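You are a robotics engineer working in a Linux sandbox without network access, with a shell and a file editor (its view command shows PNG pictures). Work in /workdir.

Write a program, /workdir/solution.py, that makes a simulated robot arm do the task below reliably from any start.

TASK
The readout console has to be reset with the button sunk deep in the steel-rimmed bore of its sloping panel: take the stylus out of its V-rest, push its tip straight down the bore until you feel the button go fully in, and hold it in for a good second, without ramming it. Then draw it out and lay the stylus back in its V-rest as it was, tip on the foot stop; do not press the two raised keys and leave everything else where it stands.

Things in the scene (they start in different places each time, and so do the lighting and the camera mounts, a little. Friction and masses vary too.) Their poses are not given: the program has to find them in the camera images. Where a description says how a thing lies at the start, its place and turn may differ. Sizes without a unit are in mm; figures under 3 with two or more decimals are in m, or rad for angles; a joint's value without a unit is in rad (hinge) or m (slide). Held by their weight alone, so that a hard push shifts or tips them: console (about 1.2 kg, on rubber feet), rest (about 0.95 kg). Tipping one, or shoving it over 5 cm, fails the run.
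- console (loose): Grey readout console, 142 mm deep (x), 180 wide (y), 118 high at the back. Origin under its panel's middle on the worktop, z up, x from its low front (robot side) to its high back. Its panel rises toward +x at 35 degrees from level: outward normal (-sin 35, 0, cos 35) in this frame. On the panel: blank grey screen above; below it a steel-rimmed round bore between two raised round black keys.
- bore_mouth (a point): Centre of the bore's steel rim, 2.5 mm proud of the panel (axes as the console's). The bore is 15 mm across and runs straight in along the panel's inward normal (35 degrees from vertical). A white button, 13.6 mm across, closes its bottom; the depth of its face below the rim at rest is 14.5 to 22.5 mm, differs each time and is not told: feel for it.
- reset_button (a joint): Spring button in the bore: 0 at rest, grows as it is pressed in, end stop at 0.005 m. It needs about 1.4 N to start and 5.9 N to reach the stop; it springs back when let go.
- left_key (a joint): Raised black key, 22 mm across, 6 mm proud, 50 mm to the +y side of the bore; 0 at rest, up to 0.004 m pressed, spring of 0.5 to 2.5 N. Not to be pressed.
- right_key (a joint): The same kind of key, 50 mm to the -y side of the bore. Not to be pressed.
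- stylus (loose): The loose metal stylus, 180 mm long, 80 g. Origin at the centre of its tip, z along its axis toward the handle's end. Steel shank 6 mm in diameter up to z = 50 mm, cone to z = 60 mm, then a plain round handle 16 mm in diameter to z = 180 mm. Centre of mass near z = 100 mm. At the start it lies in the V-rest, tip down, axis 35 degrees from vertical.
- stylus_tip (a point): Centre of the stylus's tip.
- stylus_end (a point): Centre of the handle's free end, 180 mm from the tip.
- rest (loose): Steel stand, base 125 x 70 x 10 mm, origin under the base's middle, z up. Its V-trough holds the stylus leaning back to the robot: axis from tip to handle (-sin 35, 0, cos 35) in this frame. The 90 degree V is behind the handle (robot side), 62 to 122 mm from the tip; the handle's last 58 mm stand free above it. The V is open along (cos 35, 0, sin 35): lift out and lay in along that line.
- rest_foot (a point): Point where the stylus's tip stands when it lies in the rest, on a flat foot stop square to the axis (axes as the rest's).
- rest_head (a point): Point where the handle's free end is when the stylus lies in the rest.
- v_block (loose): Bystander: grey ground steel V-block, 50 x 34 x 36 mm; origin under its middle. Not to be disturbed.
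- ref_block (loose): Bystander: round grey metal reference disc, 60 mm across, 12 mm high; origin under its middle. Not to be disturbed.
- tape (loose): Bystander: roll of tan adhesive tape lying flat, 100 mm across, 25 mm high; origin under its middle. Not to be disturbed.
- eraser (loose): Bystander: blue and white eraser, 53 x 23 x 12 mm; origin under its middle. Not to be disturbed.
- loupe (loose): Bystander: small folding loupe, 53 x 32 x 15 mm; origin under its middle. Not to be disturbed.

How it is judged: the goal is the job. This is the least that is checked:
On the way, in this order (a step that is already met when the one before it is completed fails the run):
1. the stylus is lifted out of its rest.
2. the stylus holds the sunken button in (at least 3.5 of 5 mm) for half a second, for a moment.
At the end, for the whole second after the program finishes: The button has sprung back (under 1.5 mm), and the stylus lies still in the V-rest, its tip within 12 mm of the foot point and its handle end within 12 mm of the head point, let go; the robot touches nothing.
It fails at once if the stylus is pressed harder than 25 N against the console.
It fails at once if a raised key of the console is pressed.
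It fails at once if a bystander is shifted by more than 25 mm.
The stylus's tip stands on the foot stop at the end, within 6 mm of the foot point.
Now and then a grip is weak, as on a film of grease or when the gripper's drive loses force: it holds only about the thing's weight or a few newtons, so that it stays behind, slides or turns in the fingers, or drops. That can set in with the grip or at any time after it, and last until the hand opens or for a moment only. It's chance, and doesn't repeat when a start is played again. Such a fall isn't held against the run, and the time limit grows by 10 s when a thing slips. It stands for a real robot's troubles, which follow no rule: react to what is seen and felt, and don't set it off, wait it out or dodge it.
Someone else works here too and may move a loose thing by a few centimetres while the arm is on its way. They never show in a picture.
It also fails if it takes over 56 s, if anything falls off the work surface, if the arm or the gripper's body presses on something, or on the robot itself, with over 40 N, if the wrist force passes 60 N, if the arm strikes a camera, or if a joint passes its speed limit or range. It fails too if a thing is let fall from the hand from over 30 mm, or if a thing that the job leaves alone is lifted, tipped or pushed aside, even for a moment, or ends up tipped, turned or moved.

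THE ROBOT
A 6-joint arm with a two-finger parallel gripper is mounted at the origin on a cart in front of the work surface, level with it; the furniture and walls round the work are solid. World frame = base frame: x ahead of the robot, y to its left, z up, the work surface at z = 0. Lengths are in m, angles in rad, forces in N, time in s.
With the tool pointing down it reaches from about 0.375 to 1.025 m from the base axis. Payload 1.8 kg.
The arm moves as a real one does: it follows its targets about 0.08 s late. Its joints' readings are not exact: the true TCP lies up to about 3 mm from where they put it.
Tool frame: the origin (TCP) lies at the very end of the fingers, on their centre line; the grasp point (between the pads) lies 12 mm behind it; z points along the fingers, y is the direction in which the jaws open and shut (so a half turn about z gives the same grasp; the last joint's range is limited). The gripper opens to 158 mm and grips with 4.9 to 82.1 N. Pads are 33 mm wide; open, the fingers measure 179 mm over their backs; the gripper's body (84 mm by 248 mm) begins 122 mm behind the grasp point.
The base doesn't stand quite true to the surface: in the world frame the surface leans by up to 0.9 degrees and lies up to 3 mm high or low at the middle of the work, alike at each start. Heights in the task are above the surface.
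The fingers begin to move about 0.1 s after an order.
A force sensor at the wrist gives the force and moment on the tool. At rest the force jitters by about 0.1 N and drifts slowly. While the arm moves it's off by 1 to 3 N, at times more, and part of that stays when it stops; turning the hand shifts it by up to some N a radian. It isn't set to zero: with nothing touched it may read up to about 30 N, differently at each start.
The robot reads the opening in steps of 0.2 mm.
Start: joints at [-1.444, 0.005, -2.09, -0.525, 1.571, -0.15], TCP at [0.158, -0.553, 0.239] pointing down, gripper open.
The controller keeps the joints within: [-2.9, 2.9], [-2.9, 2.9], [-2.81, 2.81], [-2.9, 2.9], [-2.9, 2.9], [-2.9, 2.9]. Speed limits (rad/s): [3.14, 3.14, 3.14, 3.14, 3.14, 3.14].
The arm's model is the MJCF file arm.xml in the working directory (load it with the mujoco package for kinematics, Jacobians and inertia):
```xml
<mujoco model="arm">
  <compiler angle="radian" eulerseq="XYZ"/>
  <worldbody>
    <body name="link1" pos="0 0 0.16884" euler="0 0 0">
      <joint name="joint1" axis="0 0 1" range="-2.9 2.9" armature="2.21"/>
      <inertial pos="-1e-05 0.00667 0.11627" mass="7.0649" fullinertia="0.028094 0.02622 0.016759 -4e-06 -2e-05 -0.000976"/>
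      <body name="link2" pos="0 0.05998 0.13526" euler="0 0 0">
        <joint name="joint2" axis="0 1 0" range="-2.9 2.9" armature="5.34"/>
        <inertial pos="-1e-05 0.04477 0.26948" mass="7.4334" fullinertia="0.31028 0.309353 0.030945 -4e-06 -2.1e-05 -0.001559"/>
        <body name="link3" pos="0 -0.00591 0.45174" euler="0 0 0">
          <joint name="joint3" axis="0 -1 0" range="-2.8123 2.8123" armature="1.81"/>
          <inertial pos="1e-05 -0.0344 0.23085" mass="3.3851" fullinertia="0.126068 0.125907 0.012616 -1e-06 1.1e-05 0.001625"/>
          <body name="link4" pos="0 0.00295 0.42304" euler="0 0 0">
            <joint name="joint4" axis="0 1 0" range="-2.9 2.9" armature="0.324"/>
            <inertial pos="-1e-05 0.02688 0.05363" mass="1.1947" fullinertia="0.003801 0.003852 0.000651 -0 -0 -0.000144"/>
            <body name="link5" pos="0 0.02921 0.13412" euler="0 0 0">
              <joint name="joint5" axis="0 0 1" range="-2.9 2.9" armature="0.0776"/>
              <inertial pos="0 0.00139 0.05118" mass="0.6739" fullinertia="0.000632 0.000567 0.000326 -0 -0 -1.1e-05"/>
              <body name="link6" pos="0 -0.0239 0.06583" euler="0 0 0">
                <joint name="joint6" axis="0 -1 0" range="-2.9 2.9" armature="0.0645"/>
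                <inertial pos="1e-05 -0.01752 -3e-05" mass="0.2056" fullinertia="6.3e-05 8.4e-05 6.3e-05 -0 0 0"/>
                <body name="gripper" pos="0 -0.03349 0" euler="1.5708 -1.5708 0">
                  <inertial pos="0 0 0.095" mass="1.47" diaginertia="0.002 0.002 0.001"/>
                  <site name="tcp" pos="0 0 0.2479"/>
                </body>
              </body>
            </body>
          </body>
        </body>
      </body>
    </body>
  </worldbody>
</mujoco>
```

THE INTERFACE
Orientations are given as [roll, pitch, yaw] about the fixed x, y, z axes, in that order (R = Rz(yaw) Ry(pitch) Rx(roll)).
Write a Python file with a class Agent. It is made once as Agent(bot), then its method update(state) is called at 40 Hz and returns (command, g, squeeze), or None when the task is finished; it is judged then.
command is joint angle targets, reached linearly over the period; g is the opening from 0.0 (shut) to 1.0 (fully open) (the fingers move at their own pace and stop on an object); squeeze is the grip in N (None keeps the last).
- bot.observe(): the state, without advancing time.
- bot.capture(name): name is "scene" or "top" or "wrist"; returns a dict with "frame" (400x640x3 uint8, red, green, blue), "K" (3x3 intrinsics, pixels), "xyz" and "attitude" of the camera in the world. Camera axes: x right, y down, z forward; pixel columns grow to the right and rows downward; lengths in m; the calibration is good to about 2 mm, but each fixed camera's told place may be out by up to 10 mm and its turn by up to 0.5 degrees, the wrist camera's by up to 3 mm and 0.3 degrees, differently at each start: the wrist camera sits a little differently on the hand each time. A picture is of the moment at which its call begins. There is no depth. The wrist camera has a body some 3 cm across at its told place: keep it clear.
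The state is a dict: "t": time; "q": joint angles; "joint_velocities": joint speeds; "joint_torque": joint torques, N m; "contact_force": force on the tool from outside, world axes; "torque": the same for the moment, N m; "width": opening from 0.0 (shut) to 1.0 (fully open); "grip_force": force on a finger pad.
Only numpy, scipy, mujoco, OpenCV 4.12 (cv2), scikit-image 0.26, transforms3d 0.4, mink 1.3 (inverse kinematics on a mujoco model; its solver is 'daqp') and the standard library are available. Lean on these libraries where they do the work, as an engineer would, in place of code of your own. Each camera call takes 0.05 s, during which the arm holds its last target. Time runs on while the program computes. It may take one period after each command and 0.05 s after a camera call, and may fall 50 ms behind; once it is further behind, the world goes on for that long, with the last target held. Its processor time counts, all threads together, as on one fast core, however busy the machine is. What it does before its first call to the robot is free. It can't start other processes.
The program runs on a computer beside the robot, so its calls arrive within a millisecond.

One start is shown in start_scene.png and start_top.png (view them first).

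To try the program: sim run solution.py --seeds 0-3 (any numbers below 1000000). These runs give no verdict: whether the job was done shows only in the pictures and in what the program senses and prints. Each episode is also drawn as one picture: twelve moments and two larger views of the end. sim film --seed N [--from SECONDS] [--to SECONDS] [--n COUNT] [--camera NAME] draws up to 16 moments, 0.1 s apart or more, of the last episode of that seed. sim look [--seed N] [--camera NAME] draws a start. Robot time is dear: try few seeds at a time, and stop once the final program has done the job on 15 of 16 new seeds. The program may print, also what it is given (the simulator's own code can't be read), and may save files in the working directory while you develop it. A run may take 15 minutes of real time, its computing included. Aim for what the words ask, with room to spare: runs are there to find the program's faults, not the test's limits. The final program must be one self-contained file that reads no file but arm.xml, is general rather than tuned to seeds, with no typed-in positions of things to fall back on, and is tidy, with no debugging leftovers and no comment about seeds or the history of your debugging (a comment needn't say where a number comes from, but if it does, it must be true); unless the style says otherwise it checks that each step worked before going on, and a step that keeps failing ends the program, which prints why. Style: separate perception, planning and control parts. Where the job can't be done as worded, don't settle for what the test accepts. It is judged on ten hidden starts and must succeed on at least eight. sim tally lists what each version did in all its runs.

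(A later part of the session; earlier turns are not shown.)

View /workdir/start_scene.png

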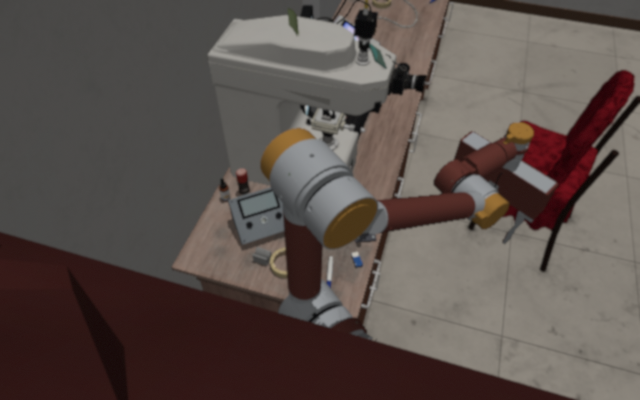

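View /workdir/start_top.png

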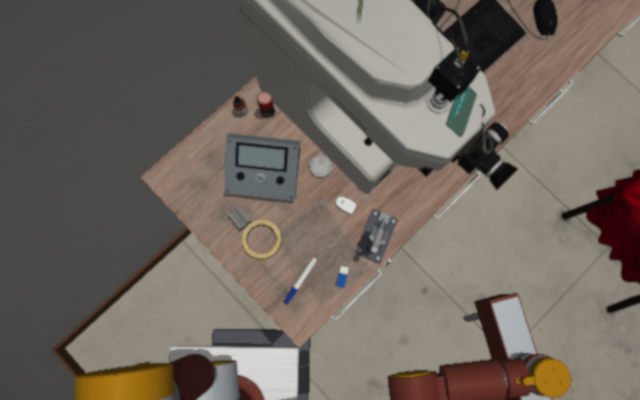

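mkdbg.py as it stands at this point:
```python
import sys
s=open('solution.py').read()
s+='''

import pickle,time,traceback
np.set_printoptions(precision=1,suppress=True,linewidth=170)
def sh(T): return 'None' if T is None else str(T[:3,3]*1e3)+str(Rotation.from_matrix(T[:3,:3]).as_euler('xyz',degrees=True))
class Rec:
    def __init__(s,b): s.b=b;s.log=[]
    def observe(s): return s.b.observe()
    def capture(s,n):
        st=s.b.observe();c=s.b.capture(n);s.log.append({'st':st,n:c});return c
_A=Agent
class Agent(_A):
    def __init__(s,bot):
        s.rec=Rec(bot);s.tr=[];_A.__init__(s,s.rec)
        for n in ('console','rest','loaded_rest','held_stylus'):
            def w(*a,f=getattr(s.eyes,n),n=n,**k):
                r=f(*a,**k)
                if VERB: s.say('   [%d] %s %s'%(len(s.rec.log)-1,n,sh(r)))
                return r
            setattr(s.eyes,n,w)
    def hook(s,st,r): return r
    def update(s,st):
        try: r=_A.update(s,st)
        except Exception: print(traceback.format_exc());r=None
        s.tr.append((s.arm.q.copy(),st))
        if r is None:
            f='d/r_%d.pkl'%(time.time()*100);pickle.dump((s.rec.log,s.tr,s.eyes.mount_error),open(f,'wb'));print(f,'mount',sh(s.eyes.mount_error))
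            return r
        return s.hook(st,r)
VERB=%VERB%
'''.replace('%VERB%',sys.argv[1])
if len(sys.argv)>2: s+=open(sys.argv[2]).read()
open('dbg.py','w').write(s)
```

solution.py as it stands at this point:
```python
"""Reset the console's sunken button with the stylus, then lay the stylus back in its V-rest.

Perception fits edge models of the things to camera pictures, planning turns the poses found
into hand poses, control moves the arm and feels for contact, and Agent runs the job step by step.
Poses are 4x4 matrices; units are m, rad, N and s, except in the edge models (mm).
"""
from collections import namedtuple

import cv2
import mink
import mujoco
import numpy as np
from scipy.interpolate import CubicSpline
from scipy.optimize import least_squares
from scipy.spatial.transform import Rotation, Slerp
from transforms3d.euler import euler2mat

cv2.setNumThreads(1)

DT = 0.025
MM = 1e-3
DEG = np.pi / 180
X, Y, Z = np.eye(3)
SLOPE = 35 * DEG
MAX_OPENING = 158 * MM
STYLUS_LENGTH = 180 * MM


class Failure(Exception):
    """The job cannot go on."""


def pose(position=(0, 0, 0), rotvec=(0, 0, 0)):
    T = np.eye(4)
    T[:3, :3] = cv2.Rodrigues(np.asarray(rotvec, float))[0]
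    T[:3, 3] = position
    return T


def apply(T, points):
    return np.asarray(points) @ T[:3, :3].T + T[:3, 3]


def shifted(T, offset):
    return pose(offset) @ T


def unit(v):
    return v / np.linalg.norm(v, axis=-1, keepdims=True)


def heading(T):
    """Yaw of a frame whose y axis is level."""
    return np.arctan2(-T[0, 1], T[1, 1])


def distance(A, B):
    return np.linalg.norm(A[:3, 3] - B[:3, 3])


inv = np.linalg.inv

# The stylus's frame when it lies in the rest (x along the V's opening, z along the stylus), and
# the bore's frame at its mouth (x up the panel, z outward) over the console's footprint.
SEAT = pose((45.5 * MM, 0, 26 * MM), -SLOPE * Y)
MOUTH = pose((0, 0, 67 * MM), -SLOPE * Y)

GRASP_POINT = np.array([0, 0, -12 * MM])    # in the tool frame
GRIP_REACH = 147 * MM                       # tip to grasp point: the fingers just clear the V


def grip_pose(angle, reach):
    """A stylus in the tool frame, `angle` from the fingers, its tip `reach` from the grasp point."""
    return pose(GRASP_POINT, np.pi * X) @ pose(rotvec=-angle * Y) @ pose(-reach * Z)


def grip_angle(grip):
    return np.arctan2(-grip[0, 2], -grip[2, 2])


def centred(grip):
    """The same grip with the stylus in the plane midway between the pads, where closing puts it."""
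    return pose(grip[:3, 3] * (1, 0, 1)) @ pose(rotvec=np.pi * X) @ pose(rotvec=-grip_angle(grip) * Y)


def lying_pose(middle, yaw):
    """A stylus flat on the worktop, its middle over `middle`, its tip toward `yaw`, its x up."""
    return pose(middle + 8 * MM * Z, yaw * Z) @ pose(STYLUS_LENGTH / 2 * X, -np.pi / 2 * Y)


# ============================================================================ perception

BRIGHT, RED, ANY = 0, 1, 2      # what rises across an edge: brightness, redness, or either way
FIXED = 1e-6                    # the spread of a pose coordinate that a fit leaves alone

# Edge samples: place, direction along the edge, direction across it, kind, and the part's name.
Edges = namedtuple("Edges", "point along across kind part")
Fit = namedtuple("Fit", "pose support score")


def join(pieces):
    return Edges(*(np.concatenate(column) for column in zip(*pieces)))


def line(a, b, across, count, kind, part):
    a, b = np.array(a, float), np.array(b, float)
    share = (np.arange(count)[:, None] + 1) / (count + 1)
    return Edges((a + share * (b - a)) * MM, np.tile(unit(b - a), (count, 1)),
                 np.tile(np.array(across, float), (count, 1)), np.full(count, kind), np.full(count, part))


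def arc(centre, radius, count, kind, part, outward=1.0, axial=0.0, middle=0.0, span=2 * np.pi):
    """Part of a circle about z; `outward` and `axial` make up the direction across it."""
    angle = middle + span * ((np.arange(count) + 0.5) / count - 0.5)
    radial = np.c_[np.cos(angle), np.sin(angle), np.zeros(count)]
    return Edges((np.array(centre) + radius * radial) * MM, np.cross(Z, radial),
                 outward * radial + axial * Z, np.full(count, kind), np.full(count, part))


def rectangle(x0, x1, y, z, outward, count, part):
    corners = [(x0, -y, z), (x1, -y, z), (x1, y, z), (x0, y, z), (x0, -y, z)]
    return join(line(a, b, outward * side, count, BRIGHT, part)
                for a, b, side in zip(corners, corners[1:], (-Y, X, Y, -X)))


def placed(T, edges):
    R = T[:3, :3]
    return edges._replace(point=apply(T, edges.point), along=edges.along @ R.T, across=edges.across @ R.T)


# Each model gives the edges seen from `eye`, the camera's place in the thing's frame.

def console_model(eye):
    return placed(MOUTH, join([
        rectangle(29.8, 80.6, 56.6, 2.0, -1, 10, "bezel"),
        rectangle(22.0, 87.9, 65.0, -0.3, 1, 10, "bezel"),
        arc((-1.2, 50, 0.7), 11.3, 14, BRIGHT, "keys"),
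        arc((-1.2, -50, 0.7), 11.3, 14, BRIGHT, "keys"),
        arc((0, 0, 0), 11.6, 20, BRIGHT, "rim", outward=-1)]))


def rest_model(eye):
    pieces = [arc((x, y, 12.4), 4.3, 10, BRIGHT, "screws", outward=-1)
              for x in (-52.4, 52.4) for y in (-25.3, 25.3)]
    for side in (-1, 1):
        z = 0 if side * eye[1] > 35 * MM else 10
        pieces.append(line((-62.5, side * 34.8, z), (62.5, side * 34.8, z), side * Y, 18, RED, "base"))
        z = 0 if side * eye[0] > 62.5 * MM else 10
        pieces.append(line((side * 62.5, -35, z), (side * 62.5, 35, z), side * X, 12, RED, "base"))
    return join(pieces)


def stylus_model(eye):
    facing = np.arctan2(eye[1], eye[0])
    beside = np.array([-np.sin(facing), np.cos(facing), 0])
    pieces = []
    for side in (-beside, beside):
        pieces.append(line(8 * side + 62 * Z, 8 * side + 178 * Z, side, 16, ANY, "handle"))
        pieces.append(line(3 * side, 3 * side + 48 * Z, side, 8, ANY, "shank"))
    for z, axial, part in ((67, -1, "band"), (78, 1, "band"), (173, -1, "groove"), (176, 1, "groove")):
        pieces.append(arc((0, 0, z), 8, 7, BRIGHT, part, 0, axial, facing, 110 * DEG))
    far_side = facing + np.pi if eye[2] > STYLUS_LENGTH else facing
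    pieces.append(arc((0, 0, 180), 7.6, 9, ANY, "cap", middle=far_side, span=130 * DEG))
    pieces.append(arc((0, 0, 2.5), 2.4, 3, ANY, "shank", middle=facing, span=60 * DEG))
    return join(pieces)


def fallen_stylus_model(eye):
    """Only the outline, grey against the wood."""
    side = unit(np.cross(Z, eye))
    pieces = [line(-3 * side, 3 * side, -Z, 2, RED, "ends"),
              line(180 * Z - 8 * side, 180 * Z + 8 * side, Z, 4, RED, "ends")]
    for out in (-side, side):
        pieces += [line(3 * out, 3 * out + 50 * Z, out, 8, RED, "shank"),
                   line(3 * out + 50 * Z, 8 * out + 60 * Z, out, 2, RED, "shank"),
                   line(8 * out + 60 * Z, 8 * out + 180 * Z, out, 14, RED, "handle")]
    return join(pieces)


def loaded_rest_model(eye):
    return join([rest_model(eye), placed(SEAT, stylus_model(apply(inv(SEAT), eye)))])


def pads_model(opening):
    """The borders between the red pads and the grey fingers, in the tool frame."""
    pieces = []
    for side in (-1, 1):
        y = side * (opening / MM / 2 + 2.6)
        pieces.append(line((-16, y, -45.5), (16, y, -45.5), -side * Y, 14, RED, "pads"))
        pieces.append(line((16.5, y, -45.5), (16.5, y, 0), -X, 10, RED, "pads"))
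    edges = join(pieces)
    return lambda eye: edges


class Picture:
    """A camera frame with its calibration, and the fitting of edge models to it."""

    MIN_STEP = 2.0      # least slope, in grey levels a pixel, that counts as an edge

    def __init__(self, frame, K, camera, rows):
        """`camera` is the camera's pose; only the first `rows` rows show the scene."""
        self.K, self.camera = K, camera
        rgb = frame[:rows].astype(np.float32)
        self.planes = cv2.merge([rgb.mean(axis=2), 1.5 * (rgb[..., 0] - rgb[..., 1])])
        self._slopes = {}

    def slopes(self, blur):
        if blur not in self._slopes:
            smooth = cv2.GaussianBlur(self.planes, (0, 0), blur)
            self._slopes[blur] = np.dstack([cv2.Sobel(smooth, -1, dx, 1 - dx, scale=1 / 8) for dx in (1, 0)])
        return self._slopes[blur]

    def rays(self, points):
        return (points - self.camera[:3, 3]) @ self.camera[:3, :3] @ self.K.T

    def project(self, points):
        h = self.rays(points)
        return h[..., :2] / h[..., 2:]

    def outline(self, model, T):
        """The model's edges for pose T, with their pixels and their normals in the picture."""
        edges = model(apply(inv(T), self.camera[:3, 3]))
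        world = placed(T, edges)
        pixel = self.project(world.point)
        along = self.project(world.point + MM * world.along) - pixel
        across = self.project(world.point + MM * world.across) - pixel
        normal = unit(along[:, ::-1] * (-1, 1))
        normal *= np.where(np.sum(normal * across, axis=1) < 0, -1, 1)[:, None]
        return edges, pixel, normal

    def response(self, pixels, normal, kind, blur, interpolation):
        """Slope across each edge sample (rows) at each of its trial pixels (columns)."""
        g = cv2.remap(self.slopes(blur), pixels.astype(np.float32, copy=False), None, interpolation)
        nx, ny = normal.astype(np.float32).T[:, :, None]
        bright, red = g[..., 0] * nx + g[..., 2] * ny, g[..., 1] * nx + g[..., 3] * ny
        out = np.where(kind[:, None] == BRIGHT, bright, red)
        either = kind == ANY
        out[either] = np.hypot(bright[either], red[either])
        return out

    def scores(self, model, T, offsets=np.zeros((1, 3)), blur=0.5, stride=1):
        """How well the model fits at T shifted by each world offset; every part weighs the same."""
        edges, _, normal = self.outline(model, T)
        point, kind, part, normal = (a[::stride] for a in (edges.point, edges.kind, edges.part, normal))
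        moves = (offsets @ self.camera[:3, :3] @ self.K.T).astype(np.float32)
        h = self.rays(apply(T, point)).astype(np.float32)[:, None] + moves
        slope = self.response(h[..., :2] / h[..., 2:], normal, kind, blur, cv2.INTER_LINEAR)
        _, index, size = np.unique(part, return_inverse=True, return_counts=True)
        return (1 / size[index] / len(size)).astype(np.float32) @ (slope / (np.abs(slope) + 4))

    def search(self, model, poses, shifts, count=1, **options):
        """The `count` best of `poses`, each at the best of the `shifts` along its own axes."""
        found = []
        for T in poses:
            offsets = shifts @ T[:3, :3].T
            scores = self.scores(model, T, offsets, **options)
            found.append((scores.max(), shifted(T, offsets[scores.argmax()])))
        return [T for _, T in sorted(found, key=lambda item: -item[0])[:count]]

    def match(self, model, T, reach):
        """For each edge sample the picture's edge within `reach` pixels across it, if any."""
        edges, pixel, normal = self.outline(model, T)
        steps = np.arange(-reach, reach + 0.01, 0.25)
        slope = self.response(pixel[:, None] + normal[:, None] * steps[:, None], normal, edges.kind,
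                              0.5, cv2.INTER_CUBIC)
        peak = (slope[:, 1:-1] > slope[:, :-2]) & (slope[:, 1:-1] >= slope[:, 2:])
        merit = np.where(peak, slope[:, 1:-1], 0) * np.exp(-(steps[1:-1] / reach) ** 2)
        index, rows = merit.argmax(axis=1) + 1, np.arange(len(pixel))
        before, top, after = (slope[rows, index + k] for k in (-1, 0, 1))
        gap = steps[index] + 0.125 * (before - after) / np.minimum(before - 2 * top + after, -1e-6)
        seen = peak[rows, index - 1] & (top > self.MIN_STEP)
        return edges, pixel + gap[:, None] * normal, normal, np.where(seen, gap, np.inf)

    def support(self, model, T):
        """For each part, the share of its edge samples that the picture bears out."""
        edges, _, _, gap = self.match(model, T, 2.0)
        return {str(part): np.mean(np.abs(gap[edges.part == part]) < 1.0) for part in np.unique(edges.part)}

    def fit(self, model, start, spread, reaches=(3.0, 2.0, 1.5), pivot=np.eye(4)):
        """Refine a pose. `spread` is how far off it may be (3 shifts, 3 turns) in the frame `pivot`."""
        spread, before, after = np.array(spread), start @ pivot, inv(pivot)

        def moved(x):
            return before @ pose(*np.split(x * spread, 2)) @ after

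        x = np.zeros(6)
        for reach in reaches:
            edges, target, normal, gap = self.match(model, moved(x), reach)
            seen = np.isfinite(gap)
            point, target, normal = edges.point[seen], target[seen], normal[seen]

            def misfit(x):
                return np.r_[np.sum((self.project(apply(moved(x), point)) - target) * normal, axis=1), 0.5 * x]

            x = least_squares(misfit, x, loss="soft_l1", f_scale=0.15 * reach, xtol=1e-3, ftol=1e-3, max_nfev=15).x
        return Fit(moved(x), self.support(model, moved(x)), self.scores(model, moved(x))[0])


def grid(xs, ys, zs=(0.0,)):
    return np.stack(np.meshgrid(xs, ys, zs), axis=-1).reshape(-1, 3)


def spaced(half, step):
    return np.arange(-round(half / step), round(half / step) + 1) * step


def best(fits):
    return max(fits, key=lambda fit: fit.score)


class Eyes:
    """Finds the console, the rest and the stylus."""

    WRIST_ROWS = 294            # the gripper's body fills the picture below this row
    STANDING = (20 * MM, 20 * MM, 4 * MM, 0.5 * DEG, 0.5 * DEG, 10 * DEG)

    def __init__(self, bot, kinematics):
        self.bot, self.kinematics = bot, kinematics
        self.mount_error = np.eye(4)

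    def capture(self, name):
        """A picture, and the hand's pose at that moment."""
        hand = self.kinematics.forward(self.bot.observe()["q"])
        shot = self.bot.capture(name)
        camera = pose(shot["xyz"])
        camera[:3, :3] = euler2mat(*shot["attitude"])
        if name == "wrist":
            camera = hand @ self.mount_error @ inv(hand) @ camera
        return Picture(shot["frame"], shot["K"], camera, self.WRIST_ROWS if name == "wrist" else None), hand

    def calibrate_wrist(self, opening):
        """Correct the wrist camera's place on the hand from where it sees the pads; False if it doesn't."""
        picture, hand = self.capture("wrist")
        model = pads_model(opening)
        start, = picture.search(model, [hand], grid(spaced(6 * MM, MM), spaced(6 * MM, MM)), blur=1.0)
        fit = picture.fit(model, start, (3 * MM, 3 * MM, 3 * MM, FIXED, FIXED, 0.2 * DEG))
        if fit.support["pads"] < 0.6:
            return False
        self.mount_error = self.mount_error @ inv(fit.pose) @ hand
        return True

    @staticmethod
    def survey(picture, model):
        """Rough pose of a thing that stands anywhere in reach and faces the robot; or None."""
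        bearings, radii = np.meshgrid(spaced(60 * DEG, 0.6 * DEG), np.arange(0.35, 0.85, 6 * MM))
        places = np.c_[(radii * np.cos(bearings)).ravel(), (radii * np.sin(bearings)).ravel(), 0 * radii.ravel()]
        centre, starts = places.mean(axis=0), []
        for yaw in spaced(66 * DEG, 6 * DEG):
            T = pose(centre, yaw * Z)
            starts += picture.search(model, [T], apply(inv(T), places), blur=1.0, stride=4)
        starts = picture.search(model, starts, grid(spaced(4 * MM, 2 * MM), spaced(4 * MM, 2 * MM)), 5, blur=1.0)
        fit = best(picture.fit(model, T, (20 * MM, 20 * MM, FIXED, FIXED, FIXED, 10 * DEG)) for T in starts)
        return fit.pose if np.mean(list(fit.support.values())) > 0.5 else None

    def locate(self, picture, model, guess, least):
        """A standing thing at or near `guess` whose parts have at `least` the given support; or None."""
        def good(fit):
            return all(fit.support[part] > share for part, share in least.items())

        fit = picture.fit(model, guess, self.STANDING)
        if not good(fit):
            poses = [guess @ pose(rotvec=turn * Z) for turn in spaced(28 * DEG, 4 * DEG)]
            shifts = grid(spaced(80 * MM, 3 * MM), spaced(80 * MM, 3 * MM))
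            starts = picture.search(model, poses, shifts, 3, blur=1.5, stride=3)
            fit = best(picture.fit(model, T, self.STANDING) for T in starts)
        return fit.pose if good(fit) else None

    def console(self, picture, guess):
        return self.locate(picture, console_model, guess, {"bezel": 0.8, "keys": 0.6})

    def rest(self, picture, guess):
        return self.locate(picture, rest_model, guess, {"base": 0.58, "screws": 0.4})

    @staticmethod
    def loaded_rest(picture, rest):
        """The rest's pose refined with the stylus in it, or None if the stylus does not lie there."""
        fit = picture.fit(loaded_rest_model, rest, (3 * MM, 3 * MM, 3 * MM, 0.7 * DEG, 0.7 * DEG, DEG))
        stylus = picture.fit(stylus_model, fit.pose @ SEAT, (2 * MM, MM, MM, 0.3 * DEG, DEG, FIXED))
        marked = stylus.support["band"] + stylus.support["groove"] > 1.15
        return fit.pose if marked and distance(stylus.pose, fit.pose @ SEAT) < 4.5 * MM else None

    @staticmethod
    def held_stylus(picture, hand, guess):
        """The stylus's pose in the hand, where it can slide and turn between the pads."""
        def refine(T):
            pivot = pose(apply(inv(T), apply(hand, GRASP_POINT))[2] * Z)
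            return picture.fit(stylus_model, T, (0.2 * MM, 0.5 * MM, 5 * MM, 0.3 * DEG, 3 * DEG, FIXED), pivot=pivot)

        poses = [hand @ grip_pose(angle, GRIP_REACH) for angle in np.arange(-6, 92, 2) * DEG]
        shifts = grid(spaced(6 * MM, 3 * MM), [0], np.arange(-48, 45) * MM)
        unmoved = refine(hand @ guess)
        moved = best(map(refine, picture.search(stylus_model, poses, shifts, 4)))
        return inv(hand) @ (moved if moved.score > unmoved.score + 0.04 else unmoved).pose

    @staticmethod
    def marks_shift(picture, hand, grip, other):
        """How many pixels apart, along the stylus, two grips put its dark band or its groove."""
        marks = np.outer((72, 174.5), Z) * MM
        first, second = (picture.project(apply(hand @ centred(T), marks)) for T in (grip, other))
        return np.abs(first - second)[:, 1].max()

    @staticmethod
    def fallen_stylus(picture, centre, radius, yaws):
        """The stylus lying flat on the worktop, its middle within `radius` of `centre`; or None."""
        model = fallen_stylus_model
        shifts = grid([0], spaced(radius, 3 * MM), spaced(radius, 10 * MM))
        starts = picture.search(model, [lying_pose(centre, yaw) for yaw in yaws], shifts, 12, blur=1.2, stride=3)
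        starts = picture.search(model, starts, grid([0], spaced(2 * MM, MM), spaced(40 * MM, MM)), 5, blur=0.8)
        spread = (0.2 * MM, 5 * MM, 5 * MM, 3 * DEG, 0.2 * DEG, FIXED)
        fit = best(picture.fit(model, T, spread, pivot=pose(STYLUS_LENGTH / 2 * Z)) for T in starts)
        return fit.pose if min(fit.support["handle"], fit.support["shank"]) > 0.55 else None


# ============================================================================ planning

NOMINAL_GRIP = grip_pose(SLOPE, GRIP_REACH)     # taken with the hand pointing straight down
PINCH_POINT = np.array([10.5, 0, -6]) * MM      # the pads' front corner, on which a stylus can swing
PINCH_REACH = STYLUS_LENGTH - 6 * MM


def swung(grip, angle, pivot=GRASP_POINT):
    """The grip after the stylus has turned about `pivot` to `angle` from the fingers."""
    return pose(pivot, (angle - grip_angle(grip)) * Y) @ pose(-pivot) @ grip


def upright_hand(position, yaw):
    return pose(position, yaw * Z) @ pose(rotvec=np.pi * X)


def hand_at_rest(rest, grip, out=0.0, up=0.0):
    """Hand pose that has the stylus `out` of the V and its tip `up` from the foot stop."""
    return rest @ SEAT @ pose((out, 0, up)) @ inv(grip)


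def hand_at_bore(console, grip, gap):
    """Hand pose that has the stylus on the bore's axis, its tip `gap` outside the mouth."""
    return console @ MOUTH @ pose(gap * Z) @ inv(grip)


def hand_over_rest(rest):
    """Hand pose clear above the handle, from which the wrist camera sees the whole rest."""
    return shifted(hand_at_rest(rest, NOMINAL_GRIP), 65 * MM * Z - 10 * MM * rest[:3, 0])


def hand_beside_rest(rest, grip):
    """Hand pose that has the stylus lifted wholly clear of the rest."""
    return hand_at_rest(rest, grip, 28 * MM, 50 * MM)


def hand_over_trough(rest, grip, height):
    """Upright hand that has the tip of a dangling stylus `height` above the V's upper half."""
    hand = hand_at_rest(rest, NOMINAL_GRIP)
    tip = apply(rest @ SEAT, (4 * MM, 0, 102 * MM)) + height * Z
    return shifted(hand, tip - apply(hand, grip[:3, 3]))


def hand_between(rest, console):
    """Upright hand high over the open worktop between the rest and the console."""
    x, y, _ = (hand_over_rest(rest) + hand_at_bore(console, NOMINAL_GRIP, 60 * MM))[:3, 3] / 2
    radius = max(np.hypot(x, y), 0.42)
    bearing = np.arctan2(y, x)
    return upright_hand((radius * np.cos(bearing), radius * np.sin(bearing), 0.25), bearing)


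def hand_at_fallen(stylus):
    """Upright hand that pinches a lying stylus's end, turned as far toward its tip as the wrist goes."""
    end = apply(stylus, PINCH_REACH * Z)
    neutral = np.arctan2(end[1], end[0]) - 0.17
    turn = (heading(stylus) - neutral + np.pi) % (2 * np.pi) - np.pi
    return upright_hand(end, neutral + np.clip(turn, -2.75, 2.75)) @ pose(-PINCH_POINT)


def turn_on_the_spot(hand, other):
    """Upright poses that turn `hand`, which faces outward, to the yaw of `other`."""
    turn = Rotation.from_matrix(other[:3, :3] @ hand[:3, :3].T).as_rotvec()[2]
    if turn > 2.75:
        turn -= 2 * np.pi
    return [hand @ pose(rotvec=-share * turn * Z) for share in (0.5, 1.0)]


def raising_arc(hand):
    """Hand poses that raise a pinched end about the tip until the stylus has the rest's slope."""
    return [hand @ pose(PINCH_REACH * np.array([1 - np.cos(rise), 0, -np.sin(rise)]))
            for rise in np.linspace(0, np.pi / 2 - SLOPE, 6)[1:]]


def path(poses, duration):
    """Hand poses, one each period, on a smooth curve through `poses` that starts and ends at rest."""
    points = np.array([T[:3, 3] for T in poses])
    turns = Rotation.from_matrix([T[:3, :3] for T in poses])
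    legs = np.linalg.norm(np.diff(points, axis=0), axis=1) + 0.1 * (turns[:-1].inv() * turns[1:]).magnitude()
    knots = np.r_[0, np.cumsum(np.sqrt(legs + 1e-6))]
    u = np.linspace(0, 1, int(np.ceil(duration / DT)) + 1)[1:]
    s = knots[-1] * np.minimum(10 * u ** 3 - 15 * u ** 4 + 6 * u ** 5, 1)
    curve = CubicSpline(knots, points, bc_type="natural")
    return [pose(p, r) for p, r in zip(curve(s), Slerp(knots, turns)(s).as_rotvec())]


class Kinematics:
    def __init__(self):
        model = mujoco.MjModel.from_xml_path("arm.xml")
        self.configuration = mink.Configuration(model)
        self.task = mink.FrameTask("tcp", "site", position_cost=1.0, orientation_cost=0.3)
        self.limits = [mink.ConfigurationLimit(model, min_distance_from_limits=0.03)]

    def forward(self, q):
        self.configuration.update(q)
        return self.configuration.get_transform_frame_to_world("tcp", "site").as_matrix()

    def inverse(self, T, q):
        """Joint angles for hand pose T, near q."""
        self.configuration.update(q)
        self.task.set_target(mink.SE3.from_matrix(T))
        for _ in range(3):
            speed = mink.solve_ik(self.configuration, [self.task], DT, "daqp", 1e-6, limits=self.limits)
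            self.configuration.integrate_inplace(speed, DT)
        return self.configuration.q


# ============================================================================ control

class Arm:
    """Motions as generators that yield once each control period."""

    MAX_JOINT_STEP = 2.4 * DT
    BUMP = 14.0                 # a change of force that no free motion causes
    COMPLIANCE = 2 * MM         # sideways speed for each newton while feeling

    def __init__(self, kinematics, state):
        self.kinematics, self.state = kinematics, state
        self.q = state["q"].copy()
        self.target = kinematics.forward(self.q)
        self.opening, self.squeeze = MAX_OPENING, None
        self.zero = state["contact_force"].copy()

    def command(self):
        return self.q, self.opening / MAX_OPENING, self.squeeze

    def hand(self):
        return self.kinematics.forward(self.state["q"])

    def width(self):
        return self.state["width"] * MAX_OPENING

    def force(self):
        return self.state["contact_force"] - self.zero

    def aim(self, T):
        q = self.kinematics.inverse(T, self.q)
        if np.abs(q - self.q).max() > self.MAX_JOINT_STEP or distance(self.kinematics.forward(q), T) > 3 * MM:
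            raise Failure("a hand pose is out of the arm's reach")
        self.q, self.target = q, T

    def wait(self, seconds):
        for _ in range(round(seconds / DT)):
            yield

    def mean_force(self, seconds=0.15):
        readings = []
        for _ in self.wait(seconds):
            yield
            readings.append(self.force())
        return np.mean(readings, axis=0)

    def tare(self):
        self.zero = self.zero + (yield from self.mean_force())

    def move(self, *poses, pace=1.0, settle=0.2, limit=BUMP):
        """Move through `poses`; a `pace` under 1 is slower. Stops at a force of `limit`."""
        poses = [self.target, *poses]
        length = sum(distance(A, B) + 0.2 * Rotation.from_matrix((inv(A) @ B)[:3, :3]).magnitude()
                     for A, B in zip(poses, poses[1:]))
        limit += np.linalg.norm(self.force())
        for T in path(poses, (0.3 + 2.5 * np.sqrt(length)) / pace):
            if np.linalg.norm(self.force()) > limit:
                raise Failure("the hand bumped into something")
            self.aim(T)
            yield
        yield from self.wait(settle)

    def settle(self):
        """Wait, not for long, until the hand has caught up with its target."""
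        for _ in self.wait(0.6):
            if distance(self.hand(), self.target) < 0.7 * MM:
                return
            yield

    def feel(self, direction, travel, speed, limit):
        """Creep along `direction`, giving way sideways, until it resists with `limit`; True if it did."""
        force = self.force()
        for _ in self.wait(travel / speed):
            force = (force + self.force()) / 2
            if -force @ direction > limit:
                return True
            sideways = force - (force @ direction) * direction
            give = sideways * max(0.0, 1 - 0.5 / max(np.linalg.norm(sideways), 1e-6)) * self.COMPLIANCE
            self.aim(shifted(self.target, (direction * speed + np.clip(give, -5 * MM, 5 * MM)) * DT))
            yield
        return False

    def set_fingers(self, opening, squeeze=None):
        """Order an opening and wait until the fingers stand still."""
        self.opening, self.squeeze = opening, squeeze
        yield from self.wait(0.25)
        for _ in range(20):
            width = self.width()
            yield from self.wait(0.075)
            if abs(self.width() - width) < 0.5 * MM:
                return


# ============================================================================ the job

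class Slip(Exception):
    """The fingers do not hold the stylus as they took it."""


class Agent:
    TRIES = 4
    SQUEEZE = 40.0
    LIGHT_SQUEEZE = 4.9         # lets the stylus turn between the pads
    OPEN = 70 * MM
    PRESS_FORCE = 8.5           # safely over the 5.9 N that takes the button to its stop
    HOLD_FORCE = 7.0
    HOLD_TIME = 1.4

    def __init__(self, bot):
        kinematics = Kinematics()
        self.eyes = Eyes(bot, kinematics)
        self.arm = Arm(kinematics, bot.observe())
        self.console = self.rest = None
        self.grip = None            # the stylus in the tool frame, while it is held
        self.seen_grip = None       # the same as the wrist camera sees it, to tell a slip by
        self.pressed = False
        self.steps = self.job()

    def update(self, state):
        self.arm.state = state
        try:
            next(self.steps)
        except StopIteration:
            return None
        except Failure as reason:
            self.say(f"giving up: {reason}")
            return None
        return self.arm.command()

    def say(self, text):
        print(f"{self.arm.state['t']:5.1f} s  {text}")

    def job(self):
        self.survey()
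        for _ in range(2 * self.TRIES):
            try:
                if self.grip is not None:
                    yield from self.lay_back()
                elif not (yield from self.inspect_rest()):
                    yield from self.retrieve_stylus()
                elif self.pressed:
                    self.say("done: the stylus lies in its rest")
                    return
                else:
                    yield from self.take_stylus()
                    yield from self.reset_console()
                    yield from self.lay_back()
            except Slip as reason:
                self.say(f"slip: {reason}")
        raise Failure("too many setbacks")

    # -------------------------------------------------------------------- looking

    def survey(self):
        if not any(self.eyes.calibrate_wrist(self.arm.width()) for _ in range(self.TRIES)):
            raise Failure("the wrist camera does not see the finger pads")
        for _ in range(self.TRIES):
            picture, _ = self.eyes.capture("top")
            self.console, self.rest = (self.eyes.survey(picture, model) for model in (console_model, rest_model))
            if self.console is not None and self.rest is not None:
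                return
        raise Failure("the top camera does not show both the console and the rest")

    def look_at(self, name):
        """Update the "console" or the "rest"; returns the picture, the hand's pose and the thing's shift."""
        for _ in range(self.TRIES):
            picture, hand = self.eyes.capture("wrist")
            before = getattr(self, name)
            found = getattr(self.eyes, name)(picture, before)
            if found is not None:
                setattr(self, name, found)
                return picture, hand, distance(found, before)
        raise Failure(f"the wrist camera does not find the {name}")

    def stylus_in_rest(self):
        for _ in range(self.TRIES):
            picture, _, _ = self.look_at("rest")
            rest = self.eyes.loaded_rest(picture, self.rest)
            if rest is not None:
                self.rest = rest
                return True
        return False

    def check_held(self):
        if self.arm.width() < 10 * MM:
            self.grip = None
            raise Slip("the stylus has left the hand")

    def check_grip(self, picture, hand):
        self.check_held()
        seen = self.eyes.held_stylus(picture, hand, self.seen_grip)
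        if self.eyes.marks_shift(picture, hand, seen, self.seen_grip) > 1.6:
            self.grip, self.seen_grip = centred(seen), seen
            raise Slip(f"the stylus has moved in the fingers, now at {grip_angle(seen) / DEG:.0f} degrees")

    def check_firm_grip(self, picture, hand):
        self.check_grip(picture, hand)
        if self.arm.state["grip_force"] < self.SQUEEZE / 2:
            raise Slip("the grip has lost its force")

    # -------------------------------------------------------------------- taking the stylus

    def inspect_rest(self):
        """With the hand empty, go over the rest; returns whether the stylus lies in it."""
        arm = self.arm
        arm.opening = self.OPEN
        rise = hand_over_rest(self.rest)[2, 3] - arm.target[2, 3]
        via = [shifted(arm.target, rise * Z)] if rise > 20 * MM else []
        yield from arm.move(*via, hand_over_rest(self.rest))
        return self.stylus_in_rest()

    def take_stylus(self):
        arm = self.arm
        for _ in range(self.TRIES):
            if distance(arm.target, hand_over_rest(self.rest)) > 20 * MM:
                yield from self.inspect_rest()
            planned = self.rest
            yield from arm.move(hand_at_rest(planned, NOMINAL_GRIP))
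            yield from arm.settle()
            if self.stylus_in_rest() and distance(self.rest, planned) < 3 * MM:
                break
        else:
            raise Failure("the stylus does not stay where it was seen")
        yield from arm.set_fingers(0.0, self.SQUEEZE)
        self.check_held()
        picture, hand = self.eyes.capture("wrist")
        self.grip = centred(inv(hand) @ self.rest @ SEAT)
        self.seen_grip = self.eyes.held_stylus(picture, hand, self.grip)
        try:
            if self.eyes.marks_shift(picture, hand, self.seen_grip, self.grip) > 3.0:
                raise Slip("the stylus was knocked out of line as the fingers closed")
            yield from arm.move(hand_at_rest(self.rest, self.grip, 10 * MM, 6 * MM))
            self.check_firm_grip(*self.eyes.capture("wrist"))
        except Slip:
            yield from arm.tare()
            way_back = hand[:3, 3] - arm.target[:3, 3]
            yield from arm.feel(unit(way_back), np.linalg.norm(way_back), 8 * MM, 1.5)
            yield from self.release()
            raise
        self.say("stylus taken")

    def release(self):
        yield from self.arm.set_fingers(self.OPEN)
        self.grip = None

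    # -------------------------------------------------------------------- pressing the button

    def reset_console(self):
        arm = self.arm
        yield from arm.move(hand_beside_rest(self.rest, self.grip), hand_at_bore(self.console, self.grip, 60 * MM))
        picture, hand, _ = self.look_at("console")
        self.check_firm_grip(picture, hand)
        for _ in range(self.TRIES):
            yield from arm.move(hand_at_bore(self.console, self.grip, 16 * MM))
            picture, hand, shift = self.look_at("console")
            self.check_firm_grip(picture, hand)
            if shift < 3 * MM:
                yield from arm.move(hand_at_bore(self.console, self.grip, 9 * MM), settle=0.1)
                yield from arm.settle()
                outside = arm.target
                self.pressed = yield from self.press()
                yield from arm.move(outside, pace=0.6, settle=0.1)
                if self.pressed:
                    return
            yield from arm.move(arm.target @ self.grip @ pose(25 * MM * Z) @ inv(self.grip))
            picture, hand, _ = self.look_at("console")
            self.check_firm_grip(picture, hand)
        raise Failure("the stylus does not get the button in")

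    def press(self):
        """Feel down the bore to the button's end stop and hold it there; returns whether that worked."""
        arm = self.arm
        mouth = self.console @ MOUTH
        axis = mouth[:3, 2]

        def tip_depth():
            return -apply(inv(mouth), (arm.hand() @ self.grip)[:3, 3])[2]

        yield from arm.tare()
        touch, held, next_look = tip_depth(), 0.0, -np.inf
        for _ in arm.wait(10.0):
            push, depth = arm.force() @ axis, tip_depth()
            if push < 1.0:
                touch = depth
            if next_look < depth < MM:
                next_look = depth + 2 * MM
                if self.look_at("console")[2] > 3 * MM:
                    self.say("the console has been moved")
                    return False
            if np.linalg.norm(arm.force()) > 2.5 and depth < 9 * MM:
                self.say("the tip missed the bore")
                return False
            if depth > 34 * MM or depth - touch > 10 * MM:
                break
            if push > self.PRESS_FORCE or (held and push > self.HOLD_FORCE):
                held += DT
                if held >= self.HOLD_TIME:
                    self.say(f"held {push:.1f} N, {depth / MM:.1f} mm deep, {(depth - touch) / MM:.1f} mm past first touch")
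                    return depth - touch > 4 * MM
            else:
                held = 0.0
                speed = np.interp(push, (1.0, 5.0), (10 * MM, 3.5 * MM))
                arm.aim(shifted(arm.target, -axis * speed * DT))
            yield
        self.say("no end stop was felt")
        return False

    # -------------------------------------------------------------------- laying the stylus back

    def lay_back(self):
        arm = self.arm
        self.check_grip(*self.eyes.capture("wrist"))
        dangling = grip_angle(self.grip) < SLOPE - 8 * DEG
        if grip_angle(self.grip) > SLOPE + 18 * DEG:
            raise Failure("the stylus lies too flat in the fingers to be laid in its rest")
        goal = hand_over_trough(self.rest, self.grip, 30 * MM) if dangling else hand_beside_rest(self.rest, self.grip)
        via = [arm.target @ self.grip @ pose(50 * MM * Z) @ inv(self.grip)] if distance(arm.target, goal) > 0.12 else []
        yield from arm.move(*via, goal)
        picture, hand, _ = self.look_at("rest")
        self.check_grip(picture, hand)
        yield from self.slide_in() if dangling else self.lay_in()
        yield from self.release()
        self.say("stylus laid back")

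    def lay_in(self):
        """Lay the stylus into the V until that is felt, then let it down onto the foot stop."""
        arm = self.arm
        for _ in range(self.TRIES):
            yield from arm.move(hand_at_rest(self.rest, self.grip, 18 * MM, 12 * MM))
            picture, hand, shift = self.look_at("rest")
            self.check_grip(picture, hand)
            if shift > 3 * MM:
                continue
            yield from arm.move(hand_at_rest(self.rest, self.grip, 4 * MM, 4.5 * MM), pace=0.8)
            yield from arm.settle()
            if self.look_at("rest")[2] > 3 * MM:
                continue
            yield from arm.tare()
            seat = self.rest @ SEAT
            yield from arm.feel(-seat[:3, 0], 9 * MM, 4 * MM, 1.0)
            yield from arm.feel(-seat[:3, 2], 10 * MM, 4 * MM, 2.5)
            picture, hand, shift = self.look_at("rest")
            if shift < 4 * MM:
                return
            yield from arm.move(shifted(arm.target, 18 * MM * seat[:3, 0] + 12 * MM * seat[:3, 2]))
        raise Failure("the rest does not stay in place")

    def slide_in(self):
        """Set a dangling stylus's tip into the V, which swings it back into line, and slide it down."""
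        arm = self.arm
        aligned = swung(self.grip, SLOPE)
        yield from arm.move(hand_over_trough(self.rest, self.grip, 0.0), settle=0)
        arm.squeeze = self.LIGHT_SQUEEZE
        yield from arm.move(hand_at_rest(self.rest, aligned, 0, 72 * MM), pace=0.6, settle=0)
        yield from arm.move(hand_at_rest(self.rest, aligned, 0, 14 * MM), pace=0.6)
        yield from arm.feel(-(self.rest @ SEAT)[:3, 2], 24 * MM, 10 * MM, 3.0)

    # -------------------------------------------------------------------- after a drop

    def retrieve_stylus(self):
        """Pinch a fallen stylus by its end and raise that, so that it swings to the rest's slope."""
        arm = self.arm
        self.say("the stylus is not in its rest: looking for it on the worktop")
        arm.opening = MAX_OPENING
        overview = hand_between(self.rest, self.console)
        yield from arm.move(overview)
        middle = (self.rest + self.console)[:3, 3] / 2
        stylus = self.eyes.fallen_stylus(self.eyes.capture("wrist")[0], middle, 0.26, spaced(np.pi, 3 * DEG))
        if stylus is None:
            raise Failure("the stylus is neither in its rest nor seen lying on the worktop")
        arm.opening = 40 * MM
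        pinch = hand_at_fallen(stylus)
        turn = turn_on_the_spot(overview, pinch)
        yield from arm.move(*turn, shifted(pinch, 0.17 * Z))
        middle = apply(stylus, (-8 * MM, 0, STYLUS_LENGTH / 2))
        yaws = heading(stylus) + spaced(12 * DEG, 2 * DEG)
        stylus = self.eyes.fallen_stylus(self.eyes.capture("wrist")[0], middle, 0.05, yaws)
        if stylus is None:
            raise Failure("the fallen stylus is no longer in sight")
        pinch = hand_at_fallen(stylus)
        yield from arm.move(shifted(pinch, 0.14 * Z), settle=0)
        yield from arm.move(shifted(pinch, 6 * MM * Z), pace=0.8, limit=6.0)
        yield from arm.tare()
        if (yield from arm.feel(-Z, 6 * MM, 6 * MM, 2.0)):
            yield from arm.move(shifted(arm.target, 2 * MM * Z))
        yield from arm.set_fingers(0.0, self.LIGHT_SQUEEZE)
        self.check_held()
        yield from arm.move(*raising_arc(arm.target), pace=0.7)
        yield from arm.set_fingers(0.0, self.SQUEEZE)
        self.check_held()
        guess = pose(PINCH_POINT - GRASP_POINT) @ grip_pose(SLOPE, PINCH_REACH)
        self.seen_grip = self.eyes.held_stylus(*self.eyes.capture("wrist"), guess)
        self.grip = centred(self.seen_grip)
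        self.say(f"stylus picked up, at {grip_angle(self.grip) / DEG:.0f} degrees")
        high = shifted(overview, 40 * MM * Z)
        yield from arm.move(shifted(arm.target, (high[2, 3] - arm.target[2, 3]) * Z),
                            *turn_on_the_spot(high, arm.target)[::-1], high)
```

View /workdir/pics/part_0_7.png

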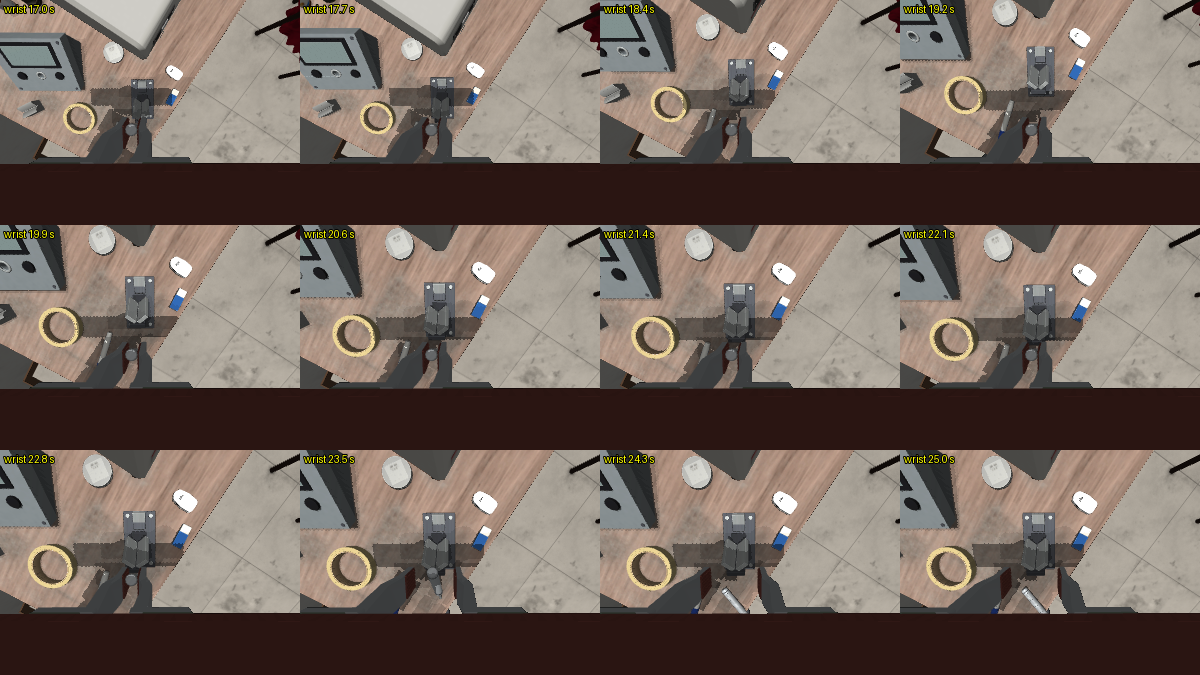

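```bash
cd /workdir; python - <<'E'
s=open('solution.py').read()
s=s.replace('''        """The stylus's pose in the hand, where it can slide and turn between the pads."""''','''        """The stylus's pose between the pads; None if it dangles so steeply that its marks are hidden."""''')
s=s.replace("np.arange(-6, 92, 2) * DEG","np.arange(8, 92, 2) * DEG")
s=s.replace('''        return inv(hand) @ (moved if moved.score > unmoved.score + 0.04 else unmoved).pose''','''        if marks_seen(unmoved, 1.3) and unmoved.score > moved.score - 0.04:
            return inv(hand) @ unmoved.pose
        return inv(hand) @ moved.pose if marks_seen(moved, 1.4) else None''')
s=s.replace('''        marked = stylus.support["band"] + stylus.support["groove"] > 1.15
        return fit.pose if marked and distance''','''        return fit.pose if marks_seen(stylus, 1.15) and distance''')
s=s.replace('''class Eyes:''','''def marks_seen(fit, least):
    """Whether the stylus's dark band and its groove have, together, at `least` this support."""
    return fit.support["band"] + fit.support["groove"] > least


class Eyes:''')
a=s.index('def hand_over_trough');b=s.index('def hand_between')
s=s[:a]+'''def hand_before_trough(rest, grip, height):
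    """Hand pose, tilted as needed, that has a dangling stylus's tip `height` above the front of the V."""
    tilt = max(0.0, 12 * DEG - grip_angle(grip))
    reach = np.linalg.norm(grip[:3, 3] - GRASP_POINT)
    return rest @ pose((0, 0, 93 * MM + reach + height), -tilt * Y) @ pose(rotvec=np.pi * X) @ pose(-GRASP_POINT)


'''+s[b:]
s=s.replace('''PINCH_POINT = np''','''DANGLING_GRIP = grip_pose(-8 * DEG, 150 * MM)   # midway among the grips that hide the stylus's marks
PINCH_POINT = np''')
s=s.replace('''def swung(grip, angle, pivot=GRASP_POINT):
    """The grip after the stylus has turned about `pivot` to `angle` from the fingers."""
    return pose(pivot, (angle - grip_angle(grip)) * Y) @ pose(-pivot) @ grip
''','''def swung_into_line(grip):
    """The grip after the stylus has turned about the grasp point to the rest's slope."""
    return pose(GRASP_POINT, (SLOPE - grip_angle(grip)) * Y) @ pose(-GRASP_POINT) @ grip
''')
a=s.index('    def check_grip(');b=s.index('    def check_firm_grip')
s=s[:a]+'''    def adopt_grip(self, seen):
        self.seen_grip = seen
        self.grip = DANGLING_GRIP if seen is None else centred(seen)

    def check_grip(self, picture, hand):
        self.check_held()
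        before = self.seen_grip
        seen = self.eyes.held_stylus(picture, hand, self.grip if before is None else before)
        if seen is None and before is None:
            return
        if seen is None or before is None or self.eyes.marks_shift(picture, hand, seen, before) > 1.6:
            self.adopt_grip(seen)
            raise Slip("the stylus has moved in the fingers")

'''+s[b:]
s=s.replace("if self.eyes.marks_shift(picture, hand, self.seen_grip, self.grip) > 3.0:","if self.seen_grip is None or self.eyes.marks_shift(picture, hand, self.seen_grip, self.grip) > 3.0:")
s=s.replace("""            way_back = hand[:3, 3] - arm.target[:3, 3]
            yield from arm.feel(unit(way_back), np.linalg.norm(way_back), 8 * MM, 1.5)
""","""            way_back = gripping[:3, 3] - arm.target[:3, 3]
            if np.linalg.norm(way_back) > MM:
                yield from arm.feel(unit(way_back), np.linalg.norm(way_back), 10 * MM, 1.5)
""").replace("""        picture, hand = self.eyes.capture("wrist")
        self.grip = centred(inv(hand)""","""        gripping = arm.target
        picture, hand = self.eyes.capture("wrist")
        self.grip = centred(inv(hand)""")
a=s.index('    def lay_back(');b=s.index('    # -------------------------------------------------------------------- after a drop')
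s=s[:a]+'''    def lay_back(self):
        arm = self.arm
        self.check_grip(*self.eyes.capture("wrist"))
        if grip_angle(self.grip) > SLOPE + 18 * DEG:
            raise Failure("the stylus lies too flat in the fingers to be laid in its rest")
        dangling = grip_angle(self.grip) < SLOPE - 8 * DEG
        goal = hand_before_trough(self.rest, self.grip, 55 * MM) if dangling else hand_beside_rest(self.rest, self.grip)
        far = distance(arm.target, goal) > 0.12
        yield from arm.move(*([hand_drawn_back(arm.target, self.grip, 50 * MM)] if far else []), goal)
        picture, hand, _ = self.look_at("rest")
        self.check_grip(picture, hand)
        yield from self.slide_in() if dangling else self.lay_in()
        self.check_held()
        picture, hand, shift = self.look_at("rest")
        seen = self.eyes.held_stylus(picture, hand, self.grip)
        seated = inv(hand) @ self.rest @ SEAT
        if seen is None or shift > 6 * MM or self.eyes.marks_shift(picture, hand, seen, seated) > 5.0:
            self.adopt_grip(seen)
            arm.squeeze = self.SQUEEZE
            raise Slip("the stylus has not settled into the V")
        yield from self.release()
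        self.say("stylus laid back")

    def lay_in(self):
        """Lay the stylus into the V until that is felt, then let it down onto the foot stop."""
        arm = self.arm
        for _ in range(self.TRIES):
            yield from arm.move(hand_at_rest(self.rest, self.grip, 18 * MM, 12 * MM))
            picture, hand, shift = self.look_at("rest")
            self.check_grip(picture, hand)
            if shift < 3 * MM:
                yield from arm.move(hand_at_rest(self.rest, self.grip, 4 * MM, 4.5 * MM), pace=0.8)
                yield from arm.settle()
                if self.look_at("rest")[2] < 3 * MM:
                    break
        else:
            raise Failure("the rest does not stay in place")
        yield from arm.tare()
        seat = self.rest @ SEAT
        yield from arm.feel(-seat[:3, 0], 9 * MM, 4 * MM, 1.0)
        yield from arm.feel(-seat[:3, 2], 10 * MM, 4 * MM, 2.5)

    def slide_in(self):
        """Draw a dangling stylus's tip into the V, which swings it back into line, and slide it down."""
        arm = self.arm
        arm.squeeze = self.LIGHT_SQUEEZE
        yield from arm.move(hand_before_trough(self.rest, self.grip, 0.0), settle=0)
        yield from arm.move(hand_at_rest(self.rest, swung_into_line(self.grip), 0, 78 * MM), pace=0.8)
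        self.check_held()
        self.adopt_grip(self.eyes.held_stylus(*self.eyes.capture("wrist"), NOMINAL_GRIP))
        if abs(grip_angle(self.grip) - SLOPE) > 10 * DEG:
            arm.squeeze = self.SQUEEZE
            raise Slip("the V has not swung the stylus into line")
        yield from arm.move(hand_at_rest(self.rest, swung_into_line(self.grip), 0, 10 * MM), pace=0.8)
        yield from arm.feel(-(self.rest @ SEAT)[:3, 2], 18 * MM, 8 * MM, 3.0)

'''+s[b:]
s=s.replace('''def hand_before_trough''','''def hand_drawn_back(hand, grip, length):
    """Hand pose that has drawn the stylus back along its own axis."""
    return hand @ grip @ pose(length * Z) @ inv(grip)


def hand_before_trough''')
s=s.replace("arm.move(arm.target @ self.grip @ pose(25 * MM * Z) @ inv(self.grip))","arm.move(hand_drawn_back(arm.target, self.grip, 25 * MM))")
s=s.replace('''        self.seen_grip = self.eyes.held_stylus(*self.eyes.capture("wrist"), guess)
        self.grip = centred(self.seen_grip)
''','''        self.adopt_grip(self.eyes.held_stylus(*self.eyes.capture("wrist"), guess))
''')
s=s.replace("range(2 * self.TRIES)","range(3 * self.TRIES)")
open('solution.py','w').write(s)
E
python mkdbg.py 1 hA.py; sim run dbg.py --seeds 7-8 | grep -v "\] rest\|\] console\|loaded_rest \["
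```

```text
seed 7: ran (47.1 s, 2.1 s of it while the program computed)
  peaks (forces smoothed over 0.04 s; joint_speed as a share of its limit): {'wrist_N': 10.8, 'joint_speed': 0.33}
  printed:
      4.7 s     [4] held_stylus [ 85.5  -0.3 105.7][-179.9   35.3    0. ]
      5.6 s     [5] held_stylus [ 85.7  -0.5 105.6][-179.9   35.4    0. ]
      5.6 s  stylus taken
      7.7 s     [6] held_stylus None
      7.7 s  slip: the stylus has moved in the fingers
      7.7 s     [7] held_stylus None
     10.1 s     [8] held_stylus None
     13.0 s     [9] held_stylus [ 82.6   1.6 115. ][179.4  31.9   0. ]
     16.7 s     [10] held_stylus [105.   -0.6  96.1][-179.6   41.9   -0. ]
     16.7 s  slip: the stylus has not settled into the V
     16.7 s     [11] held_stylus [104.9  -0.9  96.1][-179.5   41.9   -0. ]
     18.3 s     [12] held_stylus [104.5   0.1  96.4][-179.9   41.7   -0. ]
     19.4 s     [13] held_stylus [104.8   0.2  96.3][-179.9   41.8   -0. ]
     21.3 s     [15] held_stylus [105.2   0.4  95.9][-180.   42.    0.]
     22.0 s  stylus laid back
     25.4 s     [18] held_stylus [ 86.6  -0.1 105.4][179.9  35.7  -0. ]
     26.3 s     [19] held_stylus [ 87.   -0.4 105.1][-179.9   35.9   -0. ]
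     26.3 s  stylus taken
     28.3 s     [20] held_stylus [ 86.6   0.6 105.3][179.7  35.7  -0. ]
     29.5 s     [21] held_stylus [ 87.1  -0.7 105. ][-179.8   35.9   -0. ]
     36.1 s  held 11.4 N, 21.3 mm deep, 5.6 mm past first touch
     37.5 s     [27] held_stylus [ 86.5  -1.  105.4][-179.7   35.6   -0. ]
     39.6 s     [28] held_stylus [ 86.4   0.1 105.5][179.9  35.6  -0. ]
     40.8 s     [29] held_stylus [ 86.6   0.3 105.5][179.8  35.7  -0. ]
     43.9 s     [31] held_stylus [ 87.2  -0.2 104.9][180.  36.  -0.]
     44.5 s  stylus laid back
     45.8 s  done: the stylus lies in its rest
    d/r_179921925588.pkl mount [ 1.3 -0.1 -0.6][-0.   0.   0.3]
seed 8: ran (52.56 s, 2.01 s of it while the program computed)
  peaks (forces smoothed over 0.04 s; joint_speed as a share of its limit): {'wrist_N': 12.09, 'joint_speed': 0.34}; upsets: ['console was moved 16 mm at 31.8 s']
  printed:
      4.7 s     [4] held_stylus [ 85.2  -0.6 106.9][-179.9   35.2    0. ]
      5.6 s     [5] held_stylus [ 85.1  -1.3 107. ][-179.6   35.2    0. ]
      5.6 s  stylus taken
      7.7 s     [6] held_stylus None
      7.7 s  slip: the stylus has moved in the fingers
      7.7 s     [7] held_stylus None
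     10.0 s     [8] held_stylus None
     12.9 s     [9] held_stylus [ 82.    0.3 117.7][179.6  33.4   0. ]
     15.9 s     [10] held_stylus [ 86.   -1.  114.5][-180.    35.3    0. ]
     16.6 s  stylus laid back
     19.6 s     [13] held_stylus [ 85.4  -0.4 108. ][180.   35.3  -0. ]
     20.5 s     [14] held_stylus [ 84.2   0.  110.2][179.9  34.5   0. ]
     22.2 s  slip: the stylus has moved in the fingers
     25.1 s     [17] held_stylus [ 86.1  -0.4 106.8][-180.    35.6    0. ]
     26.0 s     [18] held_stylus [ 86.4  -0.9 106.8][-179.8   35.7    0. ]
     26.0 s  stylus taken
     28.1 s     [19] held_stylus [ 86.2   0.9 106.7][179.6  35.7  -0. ]
     29.2 s     [20] held_stylus [ 86.5   0.4 106.5][179.8  35.8  -0. ]
     31.9 s  the tip missed the bore
     33.9 s     [26] held_stylus [ 86.3   0.9 106.7][179.6  35.7  -0. ]
     35.0 s     [27] held_stylus [ 86.5   0.5 106.7][179.7  35.8  -0. ]
     41.4 s  held 11.2 N, 20.3 mm deep, 5.6 mm past first touch
     42.7 s     [33] held_stylus [ 86.2   0.1 106.8][179.9  35.7   0. ]
     44.8 s     [34] held_stylus [ 86.    0.  106.8][179.9  35.6   0. ]
     45.9 s     [35] held_stylus [ 85.1  -1.3 107.7][-179.6   35.1   -0. ]
     49.3 s     [37] held_stylus [ 86.1  -0.6 106.9][-179.9   35.6    0. ]
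     50.0 s  stylus laid back
     51.2 s  done: the stylus lies in its rest
    d/r_179921928454.pkl mount [ 1.7  0.  -0.4][ 0.  0. -0.]
seed 7 drawn, picture: /workdir/pics/film_25_7.png
seed 8 drawn, picture: /workdir/pics/film_25_8.png
2 run
```

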